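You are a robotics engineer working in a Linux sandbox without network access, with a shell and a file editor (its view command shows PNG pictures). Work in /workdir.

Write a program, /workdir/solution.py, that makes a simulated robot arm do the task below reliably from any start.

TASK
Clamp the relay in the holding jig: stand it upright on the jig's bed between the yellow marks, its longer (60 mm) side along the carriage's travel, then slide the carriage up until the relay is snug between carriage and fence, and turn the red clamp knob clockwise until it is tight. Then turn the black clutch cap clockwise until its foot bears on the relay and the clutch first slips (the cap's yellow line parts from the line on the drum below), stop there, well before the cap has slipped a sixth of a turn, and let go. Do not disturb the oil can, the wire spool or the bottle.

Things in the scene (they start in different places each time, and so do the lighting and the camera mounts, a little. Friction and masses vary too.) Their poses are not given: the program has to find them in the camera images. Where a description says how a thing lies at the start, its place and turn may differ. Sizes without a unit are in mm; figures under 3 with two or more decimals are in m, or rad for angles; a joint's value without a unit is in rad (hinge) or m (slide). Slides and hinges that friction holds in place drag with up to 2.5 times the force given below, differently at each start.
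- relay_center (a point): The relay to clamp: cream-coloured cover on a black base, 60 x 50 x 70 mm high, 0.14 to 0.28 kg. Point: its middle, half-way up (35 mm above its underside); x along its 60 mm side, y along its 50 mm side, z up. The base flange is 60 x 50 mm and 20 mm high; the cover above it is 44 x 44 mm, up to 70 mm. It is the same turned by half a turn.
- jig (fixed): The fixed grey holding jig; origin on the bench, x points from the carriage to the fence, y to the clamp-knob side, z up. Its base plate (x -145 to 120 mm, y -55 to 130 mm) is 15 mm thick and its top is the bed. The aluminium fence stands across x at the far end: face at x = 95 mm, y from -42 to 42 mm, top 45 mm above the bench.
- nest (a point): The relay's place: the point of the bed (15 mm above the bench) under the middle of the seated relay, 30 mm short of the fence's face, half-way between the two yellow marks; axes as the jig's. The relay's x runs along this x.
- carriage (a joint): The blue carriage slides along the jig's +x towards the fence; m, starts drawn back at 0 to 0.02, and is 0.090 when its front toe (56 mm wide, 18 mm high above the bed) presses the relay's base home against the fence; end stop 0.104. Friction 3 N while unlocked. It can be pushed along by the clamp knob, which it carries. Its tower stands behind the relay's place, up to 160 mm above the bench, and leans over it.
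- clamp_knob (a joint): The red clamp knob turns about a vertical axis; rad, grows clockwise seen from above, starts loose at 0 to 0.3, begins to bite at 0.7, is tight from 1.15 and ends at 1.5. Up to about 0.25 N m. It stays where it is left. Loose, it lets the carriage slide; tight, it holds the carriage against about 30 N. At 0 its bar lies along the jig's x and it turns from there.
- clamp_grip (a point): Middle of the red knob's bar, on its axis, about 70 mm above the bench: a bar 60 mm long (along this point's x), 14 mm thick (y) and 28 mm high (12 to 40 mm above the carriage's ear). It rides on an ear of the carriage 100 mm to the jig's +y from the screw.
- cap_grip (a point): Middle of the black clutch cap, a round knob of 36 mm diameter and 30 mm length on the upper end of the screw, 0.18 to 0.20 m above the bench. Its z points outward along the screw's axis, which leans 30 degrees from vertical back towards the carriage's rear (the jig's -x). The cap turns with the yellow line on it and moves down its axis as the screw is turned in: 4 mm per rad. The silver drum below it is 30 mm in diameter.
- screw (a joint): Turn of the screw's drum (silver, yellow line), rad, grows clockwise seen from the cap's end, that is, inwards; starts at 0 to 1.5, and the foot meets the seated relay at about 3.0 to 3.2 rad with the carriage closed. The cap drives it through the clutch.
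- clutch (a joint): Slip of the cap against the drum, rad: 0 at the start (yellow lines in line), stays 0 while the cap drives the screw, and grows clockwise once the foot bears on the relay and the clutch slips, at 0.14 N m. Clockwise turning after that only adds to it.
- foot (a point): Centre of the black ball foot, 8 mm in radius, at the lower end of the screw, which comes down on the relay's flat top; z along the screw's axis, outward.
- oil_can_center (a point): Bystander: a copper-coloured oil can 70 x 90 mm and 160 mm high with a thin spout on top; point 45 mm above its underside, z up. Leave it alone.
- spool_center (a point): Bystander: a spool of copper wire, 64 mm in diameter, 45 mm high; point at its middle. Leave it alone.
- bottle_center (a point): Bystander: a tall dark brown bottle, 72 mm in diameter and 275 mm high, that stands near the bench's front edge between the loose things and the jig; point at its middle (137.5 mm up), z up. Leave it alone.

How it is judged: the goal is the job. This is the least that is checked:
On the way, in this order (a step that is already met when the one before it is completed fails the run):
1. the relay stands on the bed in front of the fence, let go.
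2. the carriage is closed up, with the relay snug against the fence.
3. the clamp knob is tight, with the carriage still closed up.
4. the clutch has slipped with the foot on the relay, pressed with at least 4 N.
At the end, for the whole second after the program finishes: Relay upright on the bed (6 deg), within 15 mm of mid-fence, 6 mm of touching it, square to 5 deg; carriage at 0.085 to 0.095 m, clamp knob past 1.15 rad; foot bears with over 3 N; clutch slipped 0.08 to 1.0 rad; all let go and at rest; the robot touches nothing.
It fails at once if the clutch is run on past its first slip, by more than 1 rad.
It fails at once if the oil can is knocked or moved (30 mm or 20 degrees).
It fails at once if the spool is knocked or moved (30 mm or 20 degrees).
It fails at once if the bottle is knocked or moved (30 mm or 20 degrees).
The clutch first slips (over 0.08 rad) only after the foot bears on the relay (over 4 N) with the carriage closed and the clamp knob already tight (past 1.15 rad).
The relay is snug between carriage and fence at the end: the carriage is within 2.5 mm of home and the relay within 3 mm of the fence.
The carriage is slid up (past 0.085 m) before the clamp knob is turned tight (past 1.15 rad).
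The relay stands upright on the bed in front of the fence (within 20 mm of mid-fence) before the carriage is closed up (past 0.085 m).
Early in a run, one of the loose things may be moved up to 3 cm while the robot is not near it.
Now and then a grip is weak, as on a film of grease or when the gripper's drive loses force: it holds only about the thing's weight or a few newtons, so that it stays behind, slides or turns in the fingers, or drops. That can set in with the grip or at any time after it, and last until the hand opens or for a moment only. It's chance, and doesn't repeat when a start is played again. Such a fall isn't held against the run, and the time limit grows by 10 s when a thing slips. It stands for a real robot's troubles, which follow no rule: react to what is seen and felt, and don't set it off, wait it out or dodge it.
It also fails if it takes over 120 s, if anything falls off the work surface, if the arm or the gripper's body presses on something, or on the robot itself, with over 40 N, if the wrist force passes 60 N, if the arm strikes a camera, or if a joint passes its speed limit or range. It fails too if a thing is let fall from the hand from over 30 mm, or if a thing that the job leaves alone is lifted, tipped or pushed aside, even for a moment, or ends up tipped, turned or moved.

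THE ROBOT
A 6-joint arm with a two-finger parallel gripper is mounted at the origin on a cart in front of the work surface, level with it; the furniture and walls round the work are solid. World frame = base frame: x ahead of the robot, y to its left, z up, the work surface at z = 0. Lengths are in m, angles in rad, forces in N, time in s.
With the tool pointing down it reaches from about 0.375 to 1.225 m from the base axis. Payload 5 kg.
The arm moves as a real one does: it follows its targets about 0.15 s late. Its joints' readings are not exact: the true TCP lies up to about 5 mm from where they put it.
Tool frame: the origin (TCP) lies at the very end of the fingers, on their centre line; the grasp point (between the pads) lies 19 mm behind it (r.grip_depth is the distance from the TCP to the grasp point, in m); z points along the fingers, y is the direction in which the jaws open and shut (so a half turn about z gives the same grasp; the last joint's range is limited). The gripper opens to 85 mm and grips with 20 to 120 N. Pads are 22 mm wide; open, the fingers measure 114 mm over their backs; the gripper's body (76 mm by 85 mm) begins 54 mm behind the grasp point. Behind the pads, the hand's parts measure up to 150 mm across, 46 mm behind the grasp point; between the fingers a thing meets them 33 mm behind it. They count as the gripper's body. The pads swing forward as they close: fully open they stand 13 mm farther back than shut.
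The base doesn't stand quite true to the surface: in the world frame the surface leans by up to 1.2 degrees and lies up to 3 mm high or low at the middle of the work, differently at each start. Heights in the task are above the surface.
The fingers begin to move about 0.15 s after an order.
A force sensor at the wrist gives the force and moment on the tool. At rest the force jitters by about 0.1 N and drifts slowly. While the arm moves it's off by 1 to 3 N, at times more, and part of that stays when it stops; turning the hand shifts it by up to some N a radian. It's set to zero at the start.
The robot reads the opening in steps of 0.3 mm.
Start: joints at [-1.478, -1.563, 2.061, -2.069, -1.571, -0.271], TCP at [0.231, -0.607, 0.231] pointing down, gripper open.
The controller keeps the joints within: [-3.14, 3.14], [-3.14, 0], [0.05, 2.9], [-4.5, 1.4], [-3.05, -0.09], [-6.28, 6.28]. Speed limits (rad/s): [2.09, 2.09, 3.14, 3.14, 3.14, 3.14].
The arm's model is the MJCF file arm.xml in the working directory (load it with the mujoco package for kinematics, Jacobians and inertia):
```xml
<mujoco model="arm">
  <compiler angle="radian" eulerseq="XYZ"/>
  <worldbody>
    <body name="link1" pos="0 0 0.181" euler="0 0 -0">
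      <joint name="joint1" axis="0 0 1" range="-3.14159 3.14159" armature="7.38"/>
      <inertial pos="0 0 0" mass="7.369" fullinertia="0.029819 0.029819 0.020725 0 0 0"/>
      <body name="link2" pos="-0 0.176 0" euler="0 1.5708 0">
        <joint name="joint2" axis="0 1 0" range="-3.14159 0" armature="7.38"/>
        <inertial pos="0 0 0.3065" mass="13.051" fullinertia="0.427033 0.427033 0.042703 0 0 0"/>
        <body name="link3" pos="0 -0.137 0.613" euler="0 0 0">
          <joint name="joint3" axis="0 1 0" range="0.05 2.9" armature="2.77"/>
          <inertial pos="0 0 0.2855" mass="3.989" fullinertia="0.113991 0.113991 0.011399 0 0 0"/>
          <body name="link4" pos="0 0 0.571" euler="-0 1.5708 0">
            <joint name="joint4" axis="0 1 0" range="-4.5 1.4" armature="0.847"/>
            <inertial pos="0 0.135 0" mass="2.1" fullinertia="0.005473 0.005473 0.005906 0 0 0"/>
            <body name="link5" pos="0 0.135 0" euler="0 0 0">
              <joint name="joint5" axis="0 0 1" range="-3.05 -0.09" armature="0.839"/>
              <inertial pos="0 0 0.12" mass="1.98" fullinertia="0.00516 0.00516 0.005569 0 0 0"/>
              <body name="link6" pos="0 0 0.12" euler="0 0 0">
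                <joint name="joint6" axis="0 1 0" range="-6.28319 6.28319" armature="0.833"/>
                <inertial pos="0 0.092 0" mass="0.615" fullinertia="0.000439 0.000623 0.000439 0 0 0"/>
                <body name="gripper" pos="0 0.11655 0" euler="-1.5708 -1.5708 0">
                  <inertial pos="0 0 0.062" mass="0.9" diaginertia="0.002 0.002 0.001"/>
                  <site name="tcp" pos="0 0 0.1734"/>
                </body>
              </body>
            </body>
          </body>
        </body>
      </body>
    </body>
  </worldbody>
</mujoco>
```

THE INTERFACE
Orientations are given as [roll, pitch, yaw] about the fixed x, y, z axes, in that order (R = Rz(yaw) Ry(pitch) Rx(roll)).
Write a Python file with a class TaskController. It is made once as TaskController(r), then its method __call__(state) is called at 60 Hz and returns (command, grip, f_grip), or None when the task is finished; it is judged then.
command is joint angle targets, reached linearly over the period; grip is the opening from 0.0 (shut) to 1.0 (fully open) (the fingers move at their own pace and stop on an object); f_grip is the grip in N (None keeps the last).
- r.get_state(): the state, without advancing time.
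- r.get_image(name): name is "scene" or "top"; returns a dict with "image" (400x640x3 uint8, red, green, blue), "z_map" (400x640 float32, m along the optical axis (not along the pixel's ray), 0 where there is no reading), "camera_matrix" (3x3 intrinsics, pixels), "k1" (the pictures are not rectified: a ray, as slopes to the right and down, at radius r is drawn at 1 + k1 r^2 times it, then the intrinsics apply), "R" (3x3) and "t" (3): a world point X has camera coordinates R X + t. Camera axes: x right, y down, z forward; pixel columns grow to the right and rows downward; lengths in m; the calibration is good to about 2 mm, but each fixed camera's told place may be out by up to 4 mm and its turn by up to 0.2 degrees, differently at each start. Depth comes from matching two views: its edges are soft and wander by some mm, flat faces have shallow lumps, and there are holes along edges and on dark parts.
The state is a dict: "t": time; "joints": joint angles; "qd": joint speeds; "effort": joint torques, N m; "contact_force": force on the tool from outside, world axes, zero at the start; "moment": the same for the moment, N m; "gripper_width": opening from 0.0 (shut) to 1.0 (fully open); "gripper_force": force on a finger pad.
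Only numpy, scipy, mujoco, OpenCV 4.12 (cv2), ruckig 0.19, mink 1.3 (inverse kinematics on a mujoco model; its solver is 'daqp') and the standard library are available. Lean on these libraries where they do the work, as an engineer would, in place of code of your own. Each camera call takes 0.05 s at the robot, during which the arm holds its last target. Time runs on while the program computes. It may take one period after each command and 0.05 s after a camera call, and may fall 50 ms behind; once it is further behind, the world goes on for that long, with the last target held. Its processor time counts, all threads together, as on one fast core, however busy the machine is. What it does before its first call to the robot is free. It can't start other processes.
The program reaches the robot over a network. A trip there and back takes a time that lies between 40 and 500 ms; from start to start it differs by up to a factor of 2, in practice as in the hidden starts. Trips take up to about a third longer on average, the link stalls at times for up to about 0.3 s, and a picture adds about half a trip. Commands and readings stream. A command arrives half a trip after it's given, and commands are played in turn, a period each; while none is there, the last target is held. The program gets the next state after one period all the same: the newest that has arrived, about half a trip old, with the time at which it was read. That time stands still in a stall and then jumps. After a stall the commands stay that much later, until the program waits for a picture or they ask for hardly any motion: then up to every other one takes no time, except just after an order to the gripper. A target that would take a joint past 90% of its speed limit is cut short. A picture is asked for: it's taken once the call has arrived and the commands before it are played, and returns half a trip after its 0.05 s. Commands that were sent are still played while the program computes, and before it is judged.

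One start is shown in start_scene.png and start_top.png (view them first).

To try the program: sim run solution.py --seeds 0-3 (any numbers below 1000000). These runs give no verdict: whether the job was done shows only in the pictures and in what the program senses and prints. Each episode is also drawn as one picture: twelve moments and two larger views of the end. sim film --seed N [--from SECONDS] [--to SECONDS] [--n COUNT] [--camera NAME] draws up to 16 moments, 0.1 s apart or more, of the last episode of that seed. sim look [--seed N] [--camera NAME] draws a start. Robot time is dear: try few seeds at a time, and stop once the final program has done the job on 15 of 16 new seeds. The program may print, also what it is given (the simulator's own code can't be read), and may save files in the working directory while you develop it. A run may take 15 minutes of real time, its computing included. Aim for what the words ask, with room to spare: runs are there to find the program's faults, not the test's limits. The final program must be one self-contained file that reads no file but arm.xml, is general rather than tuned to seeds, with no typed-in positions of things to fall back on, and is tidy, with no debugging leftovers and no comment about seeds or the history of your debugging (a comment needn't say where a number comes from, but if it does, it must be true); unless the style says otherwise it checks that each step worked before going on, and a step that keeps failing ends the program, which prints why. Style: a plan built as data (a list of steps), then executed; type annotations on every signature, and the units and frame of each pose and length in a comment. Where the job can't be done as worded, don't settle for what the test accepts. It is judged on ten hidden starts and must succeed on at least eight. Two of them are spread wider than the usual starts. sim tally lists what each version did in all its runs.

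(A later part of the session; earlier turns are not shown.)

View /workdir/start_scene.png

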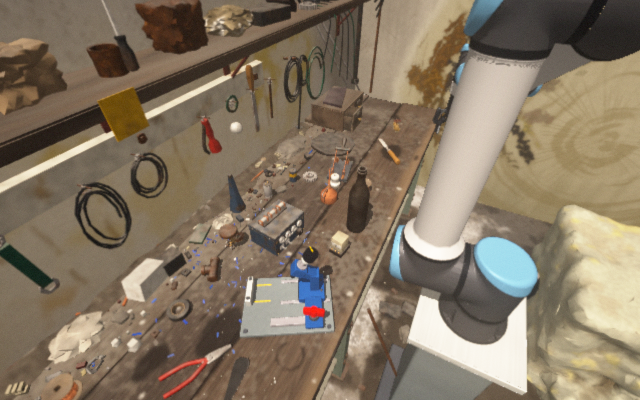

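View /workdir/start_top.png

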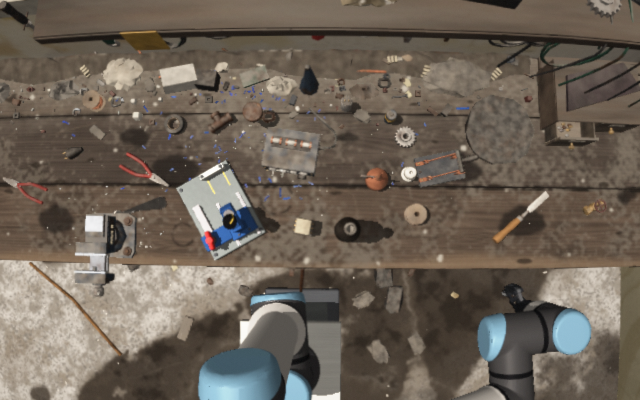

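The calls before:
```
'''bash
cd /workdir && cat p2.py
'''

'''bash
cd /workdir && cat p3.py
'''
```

```text

# ------------------------------------------------------------------------------------ motion

PERIOD = 1 / 60  # s
FULL_OPENING = 0.085  # m
SERVO_STIFFNESS = np.array([14e3, 14e3, 6e3, 2.1e3, 2.1e3, 2.1e3])  # N m/rad, by joint
DOWNWARD = np.diag([1.0, -1.0, -1.0])  # the tool's axes when it points down with yaw 0


def pose_of(position: Array, yaw: float, lean: Array | tuple = (0.0, 0.0)) -> Array:
    """A hand pose: TCP x, y, z (m), lean from vertical as a rotation vector x, y (rad) and yaw
    about the fingers' axis (rad, unwrapped). At yaw 0 the jaws close along y."""
    return np.r_[position, lean, yaw]


def tool_axes(pose: Array) -> Array:
    """Rotation matrix of the tool frame for a hand pose."""
    return Rotation.from_rotvec([pose[3], pose[4], 0]).as_matrix() @ rot_z(pose[5]) @ DOWNWARD


def shifted(pose: Array, shift: Array, turn: float = 0.0) -> Array:
    """A hand pose moved by `shift` (m) and turned counter-clockwise by `turn` (rad)."""
    return pose + np.r_[shift, 0, 0, turn]


class Kinematics:
    """Forward and inverse kinematics of the TCP, world frame."""

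    def __init__(self) -> None:
        self.config = mink.Configuration(mujoco.MjModel.from_xml_path("arm.xml"))
        self.task = mink.FrameTask("tcp", "site", position_cost=1.0, orientation_cost=0.3)

    def forward(self, joints: Array) -> Frame:
        self.config.update(joints)
        tcp = self.config.get_transform_frame_to_world("tcp", "site")
        return Frame(tcp.rotation().as_matrix(), tcp.translation())

    def inverse(self, tcp: Frame, seed: Array) -> Array:
        """Joint angles (rad) near `seed` that put the tool frame at `tcp`."""
        self.config.update(seed)
        self.task.set_target(mink.SE3.from_rotation_and_translation(
            mink.SO3.from_matrix(tcp.rotation), tcp.origin))
        for _ in range(30):
            step = mink.solve_ik(self.config, [self.task], 1.0, "daqp", damping=1e-8)
            self.config.integrate_inplace(step, 0.4 / max(abs(step).max(), 0.4))
            if abs(step).max() < 0.005:
                return self.config.q.copy()
        raise StepFailed("a pose is out of the arm's reach")

    def compliance(self, joints: Array) -> Array:
        """How far (m) the TCP gives way per newton on it: a 3 x 3 matrix, world axes."""
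        self.config.update(joints)
        jacobian = self.forward(joints).rotation @ self.config.get_frame_jacobian("tcp", "site")[:3]
        return jacobian / SERVO_STIFFNESS @ jacobian.T

    def spheres(self, joints: Array) -> Array:
        """Rows of centre x, y, z and radius (m, world frame) that cover the arm's links."""
        self.config.update(joints)
        base, shoulder, elbow, wrist1, wrist2, wrist3, flange = self.config.data.xpos[1:8]
        bulge = 0.2 * (wrist2 - wrist1)  # the wrist's housings reach past their joints
        offset = self.config.data.xmat[2].reshape(3, 3)[:, 1] * 0.137
        links = [(base, shoulder, 0.09), (shoulder, elbow + offset, 0.075),
                 (elbow + offset, elbow, 0.075), (elbow, wrist1, 0.05),
                 (wrist1 - bulge, wrist2 + bulge, 0.05),
                 (wrist2, wrist3, 0.05), (wrist3 + 0.3 * (wrist3 - flange), flange, 0.05)]
        return np.vstack([np.linspace(np.append(a, radius), np.append(b, radius),
                                      int(np.linalg.norm(b - a) / 0.03) + 2)
                          for a, b, radius in links])


def hand_spheres(pose: Array, opening: float) -> Array:
    """Rows of centre x, y, z and radius (m) that cover the hand, opened by `opening` (m)."""
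    pad = opening / 2
    finger = [(pad + 0.004, 0.016, 0.012), (pad + 0.004, 0.030, 0.012), (pad + 0.008, 0.046, 0.015),
              (pad + 0.018, 0.065, 0.017), (0.052, 0.088, 0.018), (0.052, 0.110, 0.018)]
    parts = np.array([(side * y, back, radius) for side in (-1, 1) for y, back, radius in finger]
                     + [(0.0, back, 0.046) for back in np.arange(0.11, 0.35, 0.035)])
    local = np.c_[np.zeros(len(parts)), parts[:, 0], -parts[:, 1]]
    return np.c_[local @ tool_axes(pose).T + pose[:3], parts[:, 2]]


def clearance(spheres: Array, columns: Array) -> float:
    """Least gap (m) between spheres and obstacles given as rows of x, y and top height (m)."""
    low, high = spheres[:, :3].min(0) - 0.15, spheres[:, :3].max(0) + 0.15
    columns = columns[(columns > low).all(1) & (columns[:, :2] < high[:2]).all(1)]
    apart = spheres[:, None, :3] - columns
    apart[..., 2] = np.maximum(apart[..., 2], 0)
    return float((np.linalg.norm(apart, axis=2) - spheres[:, 3:]).min(initial=0.1))


def sight_gap(spheres: Array, point: Array, eye: Array) -> float:
    """Least gap (m) between spheres and the line from a point to a camera's eye."""
    line = (eye - point) / np.linalg.norm(eye - point)
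    apart = spheres[:, :3] - point
    along = np.maximum(apart @ line, 0)
    return float((np.linalg.norm(apart - along[:, None] * line, axis=1) - spheres[:, 3]).min())


def map_obstacles(view: View, robot: Array, known: Array) -> Array:
    """Rows of x, y and top height (m) of what stands on the bench, seen from above.

    Where the spheres `robot` (its base first) hide the bench, the rows `known` from before are kept.
    """
    hidden = np.zeros(view.depth.shape, np.uint8)
    for sphere in robot:
        size = view.intrinsics[0, 0] * sphere[3] / view.scene.to_parent(sphere[:3])[2]
        cv2.circle(hidden, tuple(int(x) for x in view.project(sphere[:3])), int(size) + 9, 1, -1)
    points = view.cloud(hidden == 0)
    reach = np.linalg.norm(points[:, :2] - robot[0, :2], axis=1)
    points = points[(points[:, 2] > 0.02) & (reach > 0.32) & (reach < 1.0)]
    # The depth rounds off the bottle's neck and misses the oil can's spout.
    points[(points[:, 2] > 0.235) & (points[:, 2] < 0.275), 2] = 0.275
    red, green, blue = np.moveaxis(view.rgb, -1, 0)
    copper = (red > 1.4 * green) & (red < 2.3 * green) & (green > 1.15 * blue) & (hidden == 0)
    for blob in blobs(cv2.morphologyEx(copper.astype(np.uint8), cv2.MORPH_OPEN, np.ones((4, 4))), 100):
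        can = view.on_level(np.argwhere(blob).mean(0)[::-1], 0.045)
        spout = [can + [x, y, 0.115] for x, y in product((-0.012, 0.012), repeat=2)]
        points = np.vstack([points, spout])
    points = np.vstack([points, known[view.sample(hidden, known) > 0]])
    points = points[np.argsort(-points[:, 2])]
    cells = np.round(points[:, :2] / 0.008) @ [1, 1000]
    return points[np.unique(cells, return_index=True)[1]]


class Hand:
    """Commands the hand and reports what it senses, in the jig frame."""

    def __init__(self, kinematics: Kinematics, state: dict[str, Any]) -> None:
        self.kinematics, self.state = kinematics, state
        self.joints = np.array(state["joints"])  # rad, commanded
        self.opening, self.squeeze = FULL_OPENING, 40.0  # m and N, commanded
        self.jig = Frame(np.eye(3), np.zeros(3))  # in the world, as the joint readings have it
        self.pose = self.pose_at(self.joints)  # commanded
        self.wrenches: deque[Array] = deque(maxlen=6)  # N and N m, world axes
        self.tare = np.zeros(6)

    def sense(self, state: dict[str, Any]) -> None:
        if state["t"] > self.state["t"] or not self.wrenches:
            self.wrenches.append(np.r_[state["contact_force"], state["moment"]])
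        self.state = state

    def set_jig(self, jig: Frame) -> None:
        """Take a new estimate of the jig's frame without moving the hand."""
        self.jig, yaw = jig, self.pose[5]
        self.pose = self.pose_at(self.joints)
        self.pose[5] = nearest(self.pose[5], yaw, 2 * np.pi)

    def pose_at(self, joints: Array) -> Array:
        tcp = self.kinematics.forward(joints)
        axes = self.jig.rotation.T @ tcp.rotation @ DOWNWARD
        lean = Rotation.align_vectors([axes[:, 2]], [UP])[0]
        twist = lean.as_matrix().T @ axes
        return pose_of(self.jig.from_parent(tcp.origin), np.arctan2(twist[1, 0], twist[0, 0]),
                       lean.as_rotvec()[:2])

    @property
    def measured(self) -> Array:
        """The hand pose by the newest joint readings."""
        pose = self.pose_at(self.state["joints"])
        pose[5] = nearest(pose[5], self.pose[5], 2 * np.pi)
        return pose

    @property
    def width(self) -> float:
        """Gap between the pads (m)."""
        return self.state["gripper_width"] * FULL_OPENING

    @property
    def force(self) -> Array:
        """Force on the hand (N) since `zero`."""
        return (np.mean(self.wrenches, 0) - self.tare)[:3] @ self.jig.rotation

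    @property
    def torque(self) -> float:
        """Moment on the hand (N m) since `zero` that resists a clockwise turn."""
        moment = (np.mean(self.wrenches, 0) - self.tare)[3:] @ self.jig.rotation
        return float(-moment @ tool_axes(self.pose)[:, 2])

    def zero(self) -> None:
        self.tare = np.mean(self.wrenches, 0)

    def joints_for(self, pose: Array) -> Array:
        tcp = self.jig.then(Frame(tool_axes(pose), pose[:3]))
        return self.kinematics.inverse(tcp, self.joints)

    def spheres(self, pose: Array, opening: float) -> Array:
        """Rows of centre x, y, z and radius (m) that cover the whole robot at a hand pose."""
        arm = self.kinematics.spheres(self.joints_for(pose))
        arm[:, :3] = self.jig.from_parent(arm[:, :3])
        return np.vstack([arm, hand_spheres(pose, opening)])

    def command(self, pose: Array) -> None:
        self.joints, self.pose = self.joints_for(pose), pose

    def move(self, goal: Array, speed: float = 0.5, spin: float = 1.8) -> Motion:
        """Straight to a hand pose at up to `speed` (m/s) and `spin` (rad/s)."""
        start, span = self.pose, goal - self.pose
        length, angle = np.linalg.norm(span[:3]) + 1e-4, np.linalg.norm(span[3:]) + 1e-4
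        request, profile = ruckig.InputParameter(1), ruckig.Trajectory(1)
        request.target_position = [1.0]
        request.max_velocity = [min(speed / length, spin / angle)]
        request.max_acceleration = [min(1.5 / length, 6.0 / angle)]
        request.max_jerk = [min(12.0 / length, 50.0 / angle)]
        ruckig.Ruckig(1).calculate(request, profile)
        for time in np.arange(PERIOD, profile.duration + PERIOD, PERIOD):
            self.command(start + span * profile.at_time(min(time, profile.duration))[0][0])
            yield

    def comply(self, push: Array | None = None, turn: float = 0.0,
               feed: Callable[[float], Array] | None = None) -> None:
        """One period of giving way to whatever the hand touches while exerting `push` (N) on it.

        The target is the measured position plus the servos' deflection under `push`, so the
        force stays bounded however late the readings are. The hand also turns clockwise by
        `turn` (rad); `feed` gives the position (m) by yaw (rad) of a part that moves as it turns.
        """
        seen, yaw = self.measured, self.pose[5]
        shift = seen[:3] - self.pose[:3]
        if push is not None:
            give = self.kinematics.compliance(self.joints) @ self.jig.rotation @ push
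            shift += give @ self.jig.rotation
        shift *= 0.3
        if feed is not None:
            shift += 0.3 * (feed(yaw) - feed(seen[5])) + feed(yaw - turn) - feed(yaw)
        self.command(shifted(self.pose, shift, -turn))

    def touch_down(self, expected: float) -> Motion:
        """Sink until something bears the hand, or to a little under the `expected` TCP z (m).

        The target stays only as far ahead of the readings as the arm gives under a safe force.
        """
        give = self.kinematics.compliance(self.joints)[2, 2]
        while self.pose[2] > expected - 0.008:
            if self.force[2] > 7:
                yield from self.lean_on(-6 * UP, 0.5)
                return
            ahead = give * (31 if self.pose[2] > expected + 0.006 else 24)
            sink = np.clip(self.pose[2] - (self.measured[2] - ahead), 0, 0.012 * PERIOD)
            self.command(shifted(self.pose, -sink * UP))
            yield
        yield from self.settle()

    def lean_on(self, push: Array | None, seconds: float) -> Motion:
        """Comply for a while, exerting `push` (N)."""
        end = self.state["t"] + seconds
        while self.state["t"] < end:
            self.comply(push)
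            yield

    def grip_fixed(self, size: float, slack: float, squeeze: float) -> Motion:
        """Close with `squeeze` (N) on a part of the jig `size` (m) across, letting it centre
        the hand. The fingers go slowly over the last `slack` (m)."""
        self.squeeze = squeeze
        for self.opening in np.arange(size + slack, size - 0.003, -0.011 * PERIOD):
            self.comply()
            yield
        self.opening = 0.0
        yield from self.lean_on(None, 1.0)
        self.check_grip(size)

    def holds(self, size: float) -> bool:
        """Whether the fingers are shut on something `size` (m) across."""
        return abs(self.width - size) < 0.003

    def check_grip(self, size: float) -> None:
        """Fail unless the fingers are shut on something `size` (m) across."""
        if not self.holds(size):
            raise StepFailed(f"the fingers are {self.width * 1e3:.0f} mm apart, "
                             f"not {size * 1e3:.0f} mm")

    def set_opening(self, opening: float) -> Motion:
        """Move the fingers to `opening` (m) and wait until they are there or have stopped."""
        self.opening, end = opening, self.state["t"] + 1.6
        while self.state["t"] < end and abs(self.width - opening) > 0.002:
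            if opening == 0 and self.state["gripper_force"] > 0.8 * self.squeeze:
                return
            yield

    def wait(self, seconds: float) -> Motion:
        """Hold still until the readings have advanced by `seconds`."""
        end = self.state["t"] + seconds
        while self.state["t"] < end:
            yield

    def settle(self) -> Motion:
        """Hold still until the readings show the arm at rest at its target."""
        end = self.state["t"] + 1.5
        while self.state["t"] < end and (abs(self.state["qd"]).max() > 0.01 or
                                         abs(self.state["joints"] - self.joints).max() > 0.003):
            yield
```

```text


# -------------------------------------------------------------------------------------- task

FORWARD = np.array([1.0, 0.0, 0.0])  # towards the fence
COVER_WIDTH = 2 * COVER_HALF  # m
SET_DOWN_X = 0.052  # m; the carriage pushes the relay the rest of the way to the fence
FEEL_FROM = 0.040  # m above the bed: safe even if the relay has slid in or out of the fingers
RIGHTING_TIP = 1.67  # rad; over a quarter turn, as a lying relay slopes down from its flange
OVER_JIG = 0.25  # m, TCP height that clears the tower and the cap
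KNOB_GRIP_Z = 0.056  # m, TCP height
KNOB_BITES = 0.6  # rad, a little before it starts to hold the carriage
KNOB_TIGHT = 1.36  # rad, between tight (1.15) and the end stop (1.5)
HOME_TOLERANCE = 0.003  # m, for the carriage as the camera shows it
CAP_LEAN = (0.0, -np.pi / 6)  # rad, puts the fingers along the screw
CAP_GRIP_DEPTH = 0.011  # m from the cap's middle on to the TCP
CAP_CLEAR = 0.11  # m out along the screw, where the hand leaves the cap in sight
WANTED_SLIP = 0.38  # rad
GRIP_TWIST = 0.3  # rad per N m by which the cap lags the fingers


@dataclass(frozen=True)
class Grasp:
    """How the hand holds the relay by its cover, with the jaws along the relay's y."""
    height: float  # m, grasp point above the relay's underside
    lean: float  # rad, of the hand about the relay's y
    opening: float  # m, before closing

    def pose(self, relay: Relay, grip_depth: float) -> Array:
        """The hand pose, with the TCP `grip_depth` (m) beyond the grasp point."""
        lean = self.lean * rot_z(relay.yaw)[:2, 1]
        pose = pose_of(relay.base + self.height * UP, relay.yaw, lean)
        return shifted(pose, grip_depth * tool_axes(pose)[:, 2])


class ClutchFeel:
    """Tells from the torque where the clutch slips.

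    The torque climbs while the foot presses on the relay and levels off once the clutch slips.
    That level depends on the clutch's friction, so it is the levelling off that is looked for.
    """

    def __init__(self) -> None:
        self.angles: list[float] = []  # rad, the fingers' turn from a cap angle of 0
        self.torques: list[float] = []  # N m
        self.peak = 0.0  # N m

    def record(self, angle: float, torque: float) -> None:
        """Add a reading: `angle` (rad) of the fingers and `torque` (N m)."""
        if angle > FOOT_MEETS - 0.3:
            self.angles.append(angle)
            self.torques.append(torque)
            self.peak = max(self.peak, torque)

    @property
    def bears(self) -> bool:
        """Whether the torque has been more than the screw alone takes."""
        return bool(self.torques) and self.peak > min(self.torques[0] + 0.05, 0.115)

    @property
    def levelled_at(self) -> float:
        """The fingers' angle (rad) since which the torque has not climbed, kept within what
        the jig allows for that torque."""
        latest = FOOT_MEETS + 0.15 + 1.1 * self.peak
        if not self.bears:
            return latest
        first = np.argmax(np.array(self.torques) > 0.92 * self.peak)
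        return float(np.clip(self.angles[first], FOOT_MEETS, latest))


class Job:
    """What is known of the scene, and the actions and checks that the plan is made of."""

    def __init__(self, robot: Any, hand: Hand) -> None:
        self.robot, self.hand = robot, hand
        self.frames: dict[str, Frame] = {}  # the jig in the world, by camera
        self.eye = np.zeros(3)  # m, the top camera
        self.base = np.zeros(3)  # m, the robot's
        self.obstacles = np.zeros((0, 3))  # rows of x, y and top height (m)
        self.parked = hand.pose  # hand pose that hides nothing
        self.relay: Relay | None = None  # None while it may have moved since it was seen
        self.whereabouts = NEST  # m, where to look for it first
        self.grasp: Grasp | None = None
        self.way: list[Array] = []  # hand poses along which the relay is carried
        self.released_y: float | None = None  # m, of the hand as it let go of the relay
        self.y_known = False  # whether a placed relay has shown the hand's error in y
        self.x_doubt = 0.0  # m by which the hand's x may be out while it slides the carriage
        self.knob = Knob(KNOB_X_OPEN, 0.0)
        self.ear = (0.0, 0.0)  # m, its x from the knob's and its width in the scene picture
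        self.cap_angle = 0.0  # rad, screw plus slip
        self.clutch = ClutchFeel()

    # ---- looking and getting about

    def look(self, camera: str) -> View:
        return View.of(self.robot.get_image(camera)).within(self.frames[camera])

    def look_from_above(self) -> View:
        """Take a top picture and bring the obstacles up to date with it."""
        view = self.look("top")
        robot = self.hand.spheres(self.hand.pose, self.hand.opening)
        self.obstacles = map_obstacles(view, robot, self.obstacles)
        return view

    def observe(self, read: Callable[[list[View]], Any]) -> Motion:
        """Read something from the scene picture or, failing that, from both with the arm away."""
        yield from self.hand.settle()
        try:
            return read([self.look("scene")])
        except StepFailed:
            yield from self.travel(self.parked)
            yield from self.hand.settle()
            return read([self.look("scene"), self.look_from_above()])

    def recalibrate(self, error: Array) -> None:
        """Allow for the hand really being `error` (m) from where it was thought to be."""
        self.hand.set_jig(self.hand.jig.then(Frame(np.eye(3), -error)))

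    def route(self, start: Array, goal: Array, opening: float, load: Array) -> list[Array]:
        """Hand poses up from `start` and across to above `goal`, as low as there is room for the
        hand at `opening` (m) and the spheres `load` (rows of x, y, z, radius in m from the TCP)."""
        across = np.cross(UP, goal[:3] - start[:3])

        def is_free(a: Array, b: Array) -> bool:
            poses = np.linspace(b, a, int(np.linalg.norm((b - a)[:2]) / 0.02) + 2)
            return all(clearance(np.vstack([hand_spheres(pose, opening), load + [*pose[:3], 0]]),
                                 self.obstacles) > 0.022 for pose in poses)

        for height in np.arange(max(start[2], goal[2]), 0.45, 0.015):
            first, last = (shifted(pose, (height - pose[2]) * UP) for pose in (start, goal))
            if is_free(first, last):
                return [first, last]
            for detour in (0.12, -0.12, 0.25, -0.25):
                via = shifted((first + last) / 2, detour * across)
                if is_free(via, last) and is_free(first, via):
                    return [first, via, last]
        raise StepFailed("there is no free way for the hand")

    def travel(self, goal: Array) -> Motion:
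        """Take the empty hand to the hand pose `goal`."""
        if np.linalg.norm((goal - self.hand.pose)[:3]) > 0.02:
            for pose in self.route(self.hand.pose, goal, self.hand.opening, np.zeros((0, 4))):
                yield from self.hand.move(pose)
        yield from self.hand.move(goal)

    def vantage(self, point: Array) -> Array:
        """A hand pose near a point (m), away from the present one, at which the arm hides
        nothing round the point from above."""
        offsets = [rot_z(angle) @ [radius, 0, height] for radius, height, angle in
                   product((0.13, 0.17, 0.22), (0.19, 0.3), np.arange(12) * np.pi / 6)]

        def is_clear(spheres: Array) -> bool:
            return (sight_gap(spheres, point, self.eye) > 0.08
                    and clearance(spheres, self.obstacles) > 0.04)

        for offset in sorted(offsets, key=np.linalg.norm):
            pose = pose_of(point + offset, nearest(self.hand.pose[5], 0.0))
            if (LEAST_REACH < np.linalg.norm(pose[:2] - self.base[:2]) < WORK_REACH
                    and np.linalg.norm((pose - self.hand.pose)[:3]) > 0.12
                    and is_clear(hand_spheres(pose, FULL_OPENING))
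                    and is_clear(self.hand.spheres(pose, FULL_OPENING))):
                return pose
        return self.parked

    def withdraw(self, opening: float, height: float) -> Motion:
        """Open to `opening` (m) and back out along the fingers to a TCP `height` (m)."""
        yield from self.hand.set_opening(opening)
        along = tool_axes(self.hand.pose)[:, 2]
        rise = max(height - self.hand.pose[2], 0.0)
        yield from self.hand.move(shifted(self.hand.pose, along * rise / along[2]), speed=0.3)

    # ---- the survey

    def survey(self) -> Motion:
        views = {name: View.of(self.robot.get_image(name)) for name in ("top", "scene")}
        self.frames = locate_jig(views)
        top, scene = (views[name].within(self.frames[name]) for name in ("top", "scene"))
        origin = np.mean([frame.origin for frame in self.frames.values()], 0)
        self.hand.set_jig(Frame(self.frames["top"].rotation, origin))
        self.eye, self.parked = top.eye, self.hand.pose
        self.base = self.hand.jig.from_parent(np.zeros(3))
        robot = self.hand.spheres(self.parked, FULL_OPENING)
        self.obstacles = map_obstacles(top, robot, self.obstacles)
        self.knob = locate_knob([top, scene])
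        ear_x, ear_width = locate_ear(scene)
        self.ear = (ear_x - self.knob.x, ear_width)
        self.cap_angle = locate_cap_line([top, scene], self.knob.x)
        self.relay = locate_relay(top, self.base, None)
        yield

    def check_survey(self) -> Motion:
        if self.relay is None or self.relay.base[2] > 0.001:
            raise StepFailed("the relay is not in sight on the bench")
        if not -0.006 < self.knob.x - KNOB_X_OPEN < 0.04 or self.knob.angle > KNOB_BITES:
            raise StepFailed("the carriage does not look drawn back and loose")
        yield

    def shift_shadow(self) -> Motion:
        """Raise the hand, so that the next survey finds the arm's shadow elsewhere."""
        yield from self.hand.move(shifted(self.hand.pose, 0.08 * UP))
        yield from self.hand.settle()

    # ---- the relay

    def lose_relay(self, point: Array) -> None:
        """Note that the relay has to be looked for again, on the bench about `point` (m)."""
        self.relay, self.whereabouts = None, point * [1, 1, 0]

    def approach_relay(self) -> Motion:
        """Bring the hand close over the relay, as it may be shifted until the hand is near."""
        over = self.relay.base + 0.105 * UP
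        yield from self.travel(pose_of(over, nearest(self.relay.yaw, 0.0)))
        yield from self.hand.settle()

    def check_arrived(self) -> Motion:
        if np.linalg.norm((self.hand.measured - self.hand.pose)[:3]) > 0.01:
            raise StepFailed("the hand is not where it was sent")
        self.lose_relay(self.relay.base)
        yield

    def find_relay(self) -> Motion:
        """Unless it has just been seen, look for it with the arm and its shadow moved aside."""
        for far in (False, False, True):
            if self.relay is None:
                yield from self.travel(self.parked if far else self.vantage(self.whereabouts))
                yield from self.hand.settle()
                self.relay = locate_relay(self.look_from_above(), self.base, self.whereabouts)

    def check_relay_seen(self) -> Motion:
        if self.relay is None:
            raise StepFailed("the relay is not in sight")
        yield

    def unmap_relay(self) -> None:
        """Take the relay itself out of the obstacles."""
        apart = np.linalg.norm(self.obstacles[:, :2] - self.relay.base[:2], axis=1)
        taller = self.obstacles[:, 2] > self.relay.base[2] + RELAY_HEIGHT + 0.015
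        self.obstacles = self.obstacles[(apart > (0.06 if self.relay.lying else 0.05)) | taller]

    def room_along(self, way: list[Array], opening: float) -> float:
        """Least gap (m) between the robot and the obstacles or the bench along hand poses."""
        poses = np.vstack([np.linspace(a, b, 4) for a, b in zip(way, way[1:])])
        try:
            bodies = [self.hand.spheres(pose, opening) for pose in poses]
        except StepFailed:
            return -np.inf
        return min(min(clearance(body, self.obstacles), (body[:, 2] - body[:, 3]).min())
                   for body in bodies)

    def righting_poses(self, lean: float, turn: float) -> list[Array]:
        """Hand poses that take a lying relay at a `lean` (rad) towards its top, tip it upright
        while turning it by `turn` (rad) about the vertical, and stand it on the same spot."""
        relay, depth = self.relay, self.robot.grip_depth
        yaw = nearest(relay.yaw, 0.0)
        sense = np.cos(relay.yaw - yaw)  # +1 if the top lies towards the hand's +x, else -1
        cover = Relay(relay.base + rot_z(relay.yaw) @ [0.016, 0, 0], yaw)
        grip = Grasp(LYING_AXIS + 0.006, sense * lean, 0.0).pose(cover, depth)
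        stand = Grasp(0.051, sense * (lean - RIGHTING_TIP), 0.0).pose(
            Relay(relay.base, yaw + turn), depth)
        before, after = (shifted(pose, -0.06 * tool_axes(pose)[:, 2]) for pose in (grip, stand))
        return [pose_of([*before[:2], 0.33], yaw), before, grip, shifted(grip, 0.06 * UP),
                shifted(stand, FEEL_FROM * UP), stand, after, pose_of([*after[:2], 0.33], stand[5])]

    def right_relay(self) -> Motion:
        """Stand the relay up again if a drop has left it on its side."""
        if not self.relay.lying:
            return
        hand = self.hand
        self.unmap_relay()
        ways = (self.righting_poses(lean, turn) for lean, turn in
                product((0.8, 0.55, 1.05), (0.0, np.pi / 2, -np.pi / 2, np.pi)))
        way = next((way for way in ways if self.room_along(way, 0.076) > 0.004), None)
        if way is None:
            raise StepFailed("there is no room for the hand to stand the relay up")
        print("right", self.relay, np.round(way, 3).tolist())  #DEV
        above, before, grip, lifted, tipped, stand, after, clear = way
        hand.opening, hand.squeeze = 0.076, 50.0
        yield from self.travel(above)
        yield from hand.move(before, speed=0.25, spin=0.8)
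        yield from hand.move(grip, speed=0.08)
        yield from hand.set_opening(0.0)
        yield from hand.move(lifted, speed=0.15)
        yield from hand.settle()
        if hand.width > COVER_HALF:
            yield from hand.move(tipped, spin=1.1)
            yield from hand.settle()
            hand.zero()
            yield from hand.touch_down(stand[2])
        else:
            after, clear = shifted(before, 0.06 * UP), above
        yield from hand.set_opening(0.076)
        yield from hand.move(after, speed=0.15)
        yield from hand.move(clear, speed=0.25, spin=0.8)
        self.lose_relay(self.relay.base)

    def check_relay_upright(self) -> Motion:
        yield from self.find_relay()
        yield from self.check_relay_seen()
        if self.relay.lying:
            raise StepFailed("the relay still lies on its side")

    def set_down_pose(self, grasp: Grasp) -> Array:
< truncated lines 303-309 >
....obstacles[:, 2] > 0.23]
        rooms = {}
        for lean, height, opening in product((0.0, 0.2, -0.2, 0.35, -0.35), (0.055, 0.061),
                                             (FULL_OPENING, 0.072)):
            grasp = Grasp(height, lean, opening)
            pose = grasp.pose(self.relay, self.robot.grip_depth)
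            rooms[grasp] = min(
                clearance(self.hand.spheres(pose, opening), self.obstacles),
                clearance(self.hand.spheres(self.set_down_pose(grasp), opening), tall))
            if rooms[grasp] > 0.014:
                break
        grasp = max(rooms, key=rooms.get)
        print("grasp", grasp, rooms[grasp], self.relay)  #DEV
        if rooms[grasp] < -0.003:
            raise StepFailed("there is no room for the hand round the relay")
        return grasp

    def plan_carry(self, start: Array) -> list[Array]:
        """Hand poses from `start` to over the bed, with room for the relay to slide a little."""
        goal = shifted(self.set_down_pose(self.grasp), FEEL_FROM * UP)
        underside = self.robot.grip_depth - self.grasp.height
        load = np.array([[0, 0, underside + 0.008, 0.025], [0, 0, underside + 0.03, 0.035]])
        return self.route(start, shifted(goal, 0.02 * UP), COVER_WIDTH, load) + [goal]

    def pick_relay(self) -> Motion:
        hand = self.hand
        self.relay = replace(self.relay, yaw=nearest(self.relay.yaw, 0.0))
        self.whereabouts = self.relay.base
        self.unmap_relay()
        self.grasp = self.choose_grasp()
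        pose = self.grasp.pose(self.relay, self.robot.grip_depth)
        lifted = shifted(pose, FEEL_FROM * UP)
        self.way = self.plan_carry(lifted)
        print("carry", np.round(self.way, 3).tolist())  #DEV
        hand.opening, hand.squeeze = self.grasp.opening, 50.0
        yield from self.travel(shifted(pose, 0.07 * UP))
        yield from hand.move(pose, speed=0.12)
        yield from hand.set_opening(0.0)
        yield from hand.move(lifted, speed=0.15)
        yield from hand.settle()

    def check_relay_lifted(self) -> Motion:
        """A relay that hangs askew or in a weak grip is put back rather than carried."""
        hand = self.hand
        if hand.holds(COVER_WIDTH) and hand.state["gripper_force"] > 0.5 * hand.squeeze:
            return
        yield from hand.wait(0.3)
        if hand.width < COVER_HALF:
            raise StepFailed("the relay stayed behind")
        hand.zero()
        yield from hand.touch_down(hand.pose[2] - FEEL_FROM)
        raise StepFailed("the grip is weak or askew")

    def leave_relay(self) -> Motion:
        """After a failure, open and rise clear if the fingers are shut."""
        if self.hand.opening == 0:
            self.lose_relay(self.whereabouts)
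            yield from self.withdraw(self.grasp.opening, self.hand.pose[2] + 0.05)

    def carry_relay(self) -> Motion:
        for pose in self.way:
            if self.hand.width < COVER_HALF:
                break
            for _ in self.hand.move(pose, speed=0.3):
                if self.hand.width > COVER_HALF:
                    self.whereabouts = self.hand.measured[:3]
                yield
        yield from self.hand.settle()

    def check_relay_held(self) -> Motion:
        if self.hand.width < COVER_HALF:
            raise StepFailed("the relay has dropped")
        yield

    def set_relay_down(self) -> Motion:
        """Feel for the bed, centre the relay between the marks, let go and get out of sight."""
        hand, expected = self.hand, self.set_down_pose(self.grasp)[2]
        self.lose_relay(NEST)
        yield from hand.wait(0.1)
        hand.zero()
        yield from hand.touch_down(expected)
        if hand.holds(COVER_WIDTH) and not self.y_known:
            aside = flange_y(self.look("scene"), SET_DOWN_X)
            print("aside", aside, hand.measured[:3])  #DEV
            if 0.0012 < abs(aside) < 0.014:
                yield from hand.move(shifted(hand.pose, 0.002 * UP))
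                yield from hand.move(shifted(hand.pose, np.array([0, -aside, 0])), speed=0.03)
                yield from hand.settle()
                yield from hand.touch_down(hand.pose[2] - 0.002)
        self.released_y = hand.measured[1] if hand.holds(COVER_WIDTH) else None
        yield from self.withdraw(0.072, 0.11)
        yield from hand.move(pose_of([SET_DOWN_X, 0, OVER_JIG], hand.pose[5]))
        yield from hand.move(self.knob_pose(OVER_JIG))
        yield from hand.settle()

    def check_relay_placed(self) -> Motion:
        self.relay = locate_relay(self.look_from_above(), self.base, self.whereabouts)
        yield from self.find_relay()
        yield from self.check_relay_seen()
        (x, y, z), skew = self.relay.base, nearest(self.relay.yaw, 0.0)
        print("placed", self.relay.base, skew, self.released_y)  #DEV
        if self.relay.lying:
            raise StepFailed("the relay has fallen over")
        seated = abs(z - BED) < 0.001 and 0.03 < x < 0.068 and abs(skew) < 0.1
        if seated and self.released_y is not None and abs(y - self.released_y) < 0.015:
            self.recalibrate(np.array([0, y - self.released_y, 0]))
            self.y_known = True
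        if not seated or abs(y) > 0.003:
            raise StepFailed(f"the relay stands at x {x * 1e3:.0f} mm, y {y * 1e3:.0f} mm, "
                             f"turned by {np.degrees(skew):.0f} degrees")
        print(f"The relay stands {y * 1e3:+.1f} mm from mid-way between the marks.")

    # ---- the carriage and its knob

    def knob_pose(self, height: float) -> Array:
        """The hand pose at a TCP `height` (m) over the knob, with the jaws along its bar."""
        return pose_of([self.knob.x, KNOB_Y, height], np.pi / 2 - self.knob.angle)

    def grip_knob(self) -> Motion:
        """Take the bar by its ends, so that the carriage is pushed by a pad, not by friction."""
        hand = self.hand
        hand.opening = FULL_OPENING if self.knob.angle < KNOB_BITES else 0.076  # spare the tower
        yield from self.travel(self.knob_pose(OVER_JIG))
        yield from hand.move(self.knob_pose(KNOB_GRIP_Z), speed=0.2)
        yield from hand.settle()
        hand.zero()
        yield from hand.grip_fixed(KNOB_LENGTH, 0.016, 40.0)

    def turn_knob(self, angle: float, push: Array | None) -> Motion:
        """Turn the gripped knob to `angle` (rad) while exerting `push` (N) on it."""
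        while abs(left := angle - (np.pi / 2 - self.hand.pose[5])) > 1e-6:
            self.hand.check_grip(KNOB_LENGTH)
            self.hand.comply(push, np.clip(left, -0.45 * PERIOD, 0.45 * PERIOD))
            yield
        yield from self.hand.lean_on(push, 0.7)

    def slide_carriage(self) -> Motion:
        """Go quickly to just short of home, then press on until the relay is felt to be snug."""
        hand = self.hand
        yield from self.grip_knob()
        if self.knob.angle > KNOB_BITES and self.knob.x < KNOB_X_HOME - HOME_TOLERANCE:
            yield from self.turn_knob(0.3, None)
        ear_x, ear_width = locate_ear(self.look("scene"))
        error, self.x_doubt = ear_x - self.ear[0] - hand.measured[0], 0.012
        print("ear", error, ear_width, self.ear)  #DEV
        if abs(ear_width - self.ear[1]) < 0.0025 and abs(error) < self.x_doubt:
            self.recalibrate(error * FORWARD)
            self.x_doubt = HOME_TOLERANCE
        stroke = max(KNOB_X_HOME - self.x_doubt - hand.pose[0], 0.0)
        yield from hand.move(shifted(hand.pose, stroke * FORWARD), speed=0.05)
        yield from hand.settle()
        end = hand.state["t"] + 20
        while hand.force[0] > -18:
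            hand.check_grip(KNOB_LENGTH)
            if hand.state["t"] > end or hand.measured[0] > KNOB_X_HOME + self.x_doubt:
                raise StepFailed("the relay was not felt to meet the fence")
            hand.comply(26 * FORWARD)
            yield
        yield from hand.lean_on(12 * FORWARD, 0.8)

    def check_carriage_home(self) -> Motion:
        self.hand.check_grip(KNOB_LENGTH)
        short = KNOB_X_HOME - self.hand.measured[0]
        print("home", short, self.hand.measured[:3], self.hand.force)  #DEV
        if short > self.x_doubt:
            raise StepFailed(f"the carriage stopped {short * 1e3:.0f} mm short of home")
        self.recalibrate(short * FORWARD)
        yield

    def tighten_knob(self) -> Motion:
        hand = self.hand
        yield from self.turn_knob(KNOB_TIGHT, 12 * FORWARD)
        print("tight", hand.measured[:3], hand.torque)  #DEV
        self.recalibrate(np.array([0, KNOB_Y - hand.measured[1], 0]))  # the jaws now close along y
        yield from self.withdraw(0.070, OVER_JIG)
        yield from hand.move(self.cap_pose(CAP_CLEAR))

    def check_knob_tight(self) -> Motion:
        self.knob = yield from self.observe(locate_knob)
        short = KNOB_X_HOME - self.knob.x
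        print("knob", self.knob)  #DEV
        if self.knob.angle < 1.24 or short > HOME_TOLERANCE:
            raise StepFailed(f"the knob is at {self.knob.angle:.2f} rad and the carriage "
                             f"{short * 1e3:.1f} mm short of home")
        print(f"The knob is at {self.knob.angle:.2f} rad, "
              f"the carriage {-short * 1e3:+.1f} mm from home.")

    def leave_knob(self) -> Motion:
        """After a failure, let go of the knob if it is held and see how it stands."""
        if self.hand.opening == 0:
            yield from self.withdraw(0.076, OVER_JIG)
            self.knob = yield from self.observe(locate_knob)

    # ---- the clutch cap

    def cap_pose(self, back: float) -> Array:
        """The hand pose `back` (m) out along the screw from gripping the cap."""
        position = cap_middle(KNOB_X_HOME, self.cap_angle) + (back - CAP_GRIP_DEPTH) * SCREW_AXIS
        return pose_of(position, np.pi / 2, CAP_LEAN)

    def turn_cap(self) -> Motion:
        """Follow the screw in, and stop a little after the torque has levelled off."""
        hand = self.hand
        hand.opening = 0.06
        yield from self.travel(self.cap_pose(CAP_CLEAR))
        yield from hand.move(self.cap_pose(0.0), speed=0.12)
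        yield from hand.settle()
        hand.zero()
        yield from hand.grip_fixed(2 * CAP_RADIUS, 0.012, 60.0)
        zero_yaw = hand.pose[5] + self.cap_angle  # the hand's yaw for a cap angle of 0
        self.clutch = ClutchFeel()
        least = self.cap_angle + 0.15  # rad, enough to feel the torque on a second try
        while (angle := zero_yaw - hand.pose[5]) < max(self.clutch.levelled_at + WANTED_SLIP, least):
            spin = np.interp(angle, [FOOT_MEETS - 0.5, FOOT_MEETS - 0.1], [0.7, 0.3])
            hand.comply(-2 * SCREW_AXIS, spin * PERIOD, lambda yaw: cap_middle(0, zero_yaw - yaw))
            yield
            self.clutch.record(zero_yaw - hand.measured[5], hand.torque)
        yield from hand.lean_on(None, 0.7)
        yield from self.leave_cap()

    def leave_cap(self) -> Motion:
        yield from self.withdraw(0.06, self.cap_pose(CAP_CLEAR)[2])

    def check_clutch(self) -> Motion:
        """The cap's line must confirm the slip, since a weak grip levels the torque off too."""
        DBG.clear()  #DEV
        self.cap_angle = yield from self.observe(lambda views: locate_cap_line(views, self.knob.x))
        print("cap seen", self.cap_angle, DBG, self.clutch.levelled_at, self.clutch.peak)  #DEV
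        if not self.clutch.bears:
            raise StepFailed(f"the foot was not felt to bear, at {self.cap_angle:.2f} rad")
        slip = self.cap_angle - (self.clutch.levelled_at - GRIP_TWIST * self.clutch.peak)
        if slip < 0.2:
            raise StepFailed(f"the clutch has slipped by only {slip:.2f} rad")
        print(f"The clutch has slipped by about {slip:.2f} rad, at {self.clutch.peak:.2f} N m.")


# -------------------------------------------------------------------------------------- plan

@dataclass(frozen=True)
class Step:
    name: str
    act: Callable[[Job], Motion]
    check: Callable[[Job], Motion]
    recover: Callable[[Job], Motion] | None = None  # what to do first after a failure
    back_to: str | None = None  # the step to resume at after a failure, if not this one
    tries: int = 3  # the number of failures at which the program gives up


PLAN = [
    Step("survey the bench", Job.survey, Job.check_survey, recover=Job.shift_shadow),
    Step("approach the relay", Job.approach_relay, Job.check_arrived),
    Step("find the relay", Job.find_relay, Job.check_relay_seen),
    Step("have the relay upright", Job.right_relay, Job.check_relay_upright,
         back_to="find the relay"),
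    Step("pick the relay up", Job.pick_relay, Job.check_relay_lifted,
         recover=Job.leave_relay, back_to="find the relay", tries=4),
    Step("carry the relay to the jig", Job.carry_relay, Job.check_relay_held,
         recover=Job.leave_relay, back_to="find the relay"),
    Step("stand the relay on the bed", Job.set_relay_down, Job.check_relay_placed,
         back_to="find the relay"),
    Step("slide the carriage up", Job.slide_carriage, Job.check_carriage_home,
         recover=Job.leave_knob),
    Step("tighten the knob", Job.tighten_knob, Job.check_knob_tight,
         recover=Job.leave_knob, back_to="slide the carriage up"),
    Step("turn the cap until the clutch slips", Job.turn_cap, Job.check_clutch,
         recover=Job.leave_cap),
]


def execute(plan: list[Step], job: Job) -> Motion:
    """Run the steps in order, going back after a failure, until done or out of tries."""
    names, failures, index = [step.name for step in plan], [0] * len(plan), 0
    while index < len(plan):
        step = plan[index]
        job.tag = step.name.split()[0]  #DEV
        try:
            yield from step.act(job)
            yield from step.check(job)
        except StepFailed as failure:
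            print(f"{job.hand.state['t']:5.1f} s  failed: {step.name}: {failure}")
            failures[index] += 1
            if step.recover:
                yield from step.recover(job)
            if failures[index] == step.tries:
                raise StepFailed(f"'{step.name}' failed {step.tries} times: {failure}") from None
            index = names.index(step.back_to or step.name)
        else:
            print(f"{job.hand.state['t']:5.1f} s  done: {step.name}")
            index += 1


class TaskController:
    """Advances the plan by one control period per call."""

    def __init__(self, r: Any) -> None:
        cv2.setNumThreads(1)
        self.hand = Hand(Kinematics(), r.get_state())
        self.job = Job(r, self.hand)
        self.run = execute(PLAN, self.job)

    def __call__(self, state: dict[str, Any]) -> tuple[Array, float, float] | None:
        self.hand.sense(state)
        try:
            next(self.run)
        except StopIteration:
            return None
        except StepFailed as failure:
            print(f"Giving up: {failure}")
            return None
        return self.hand.joints, self.hand.opening / FULL_OPENING, self.hand.squeeze
```

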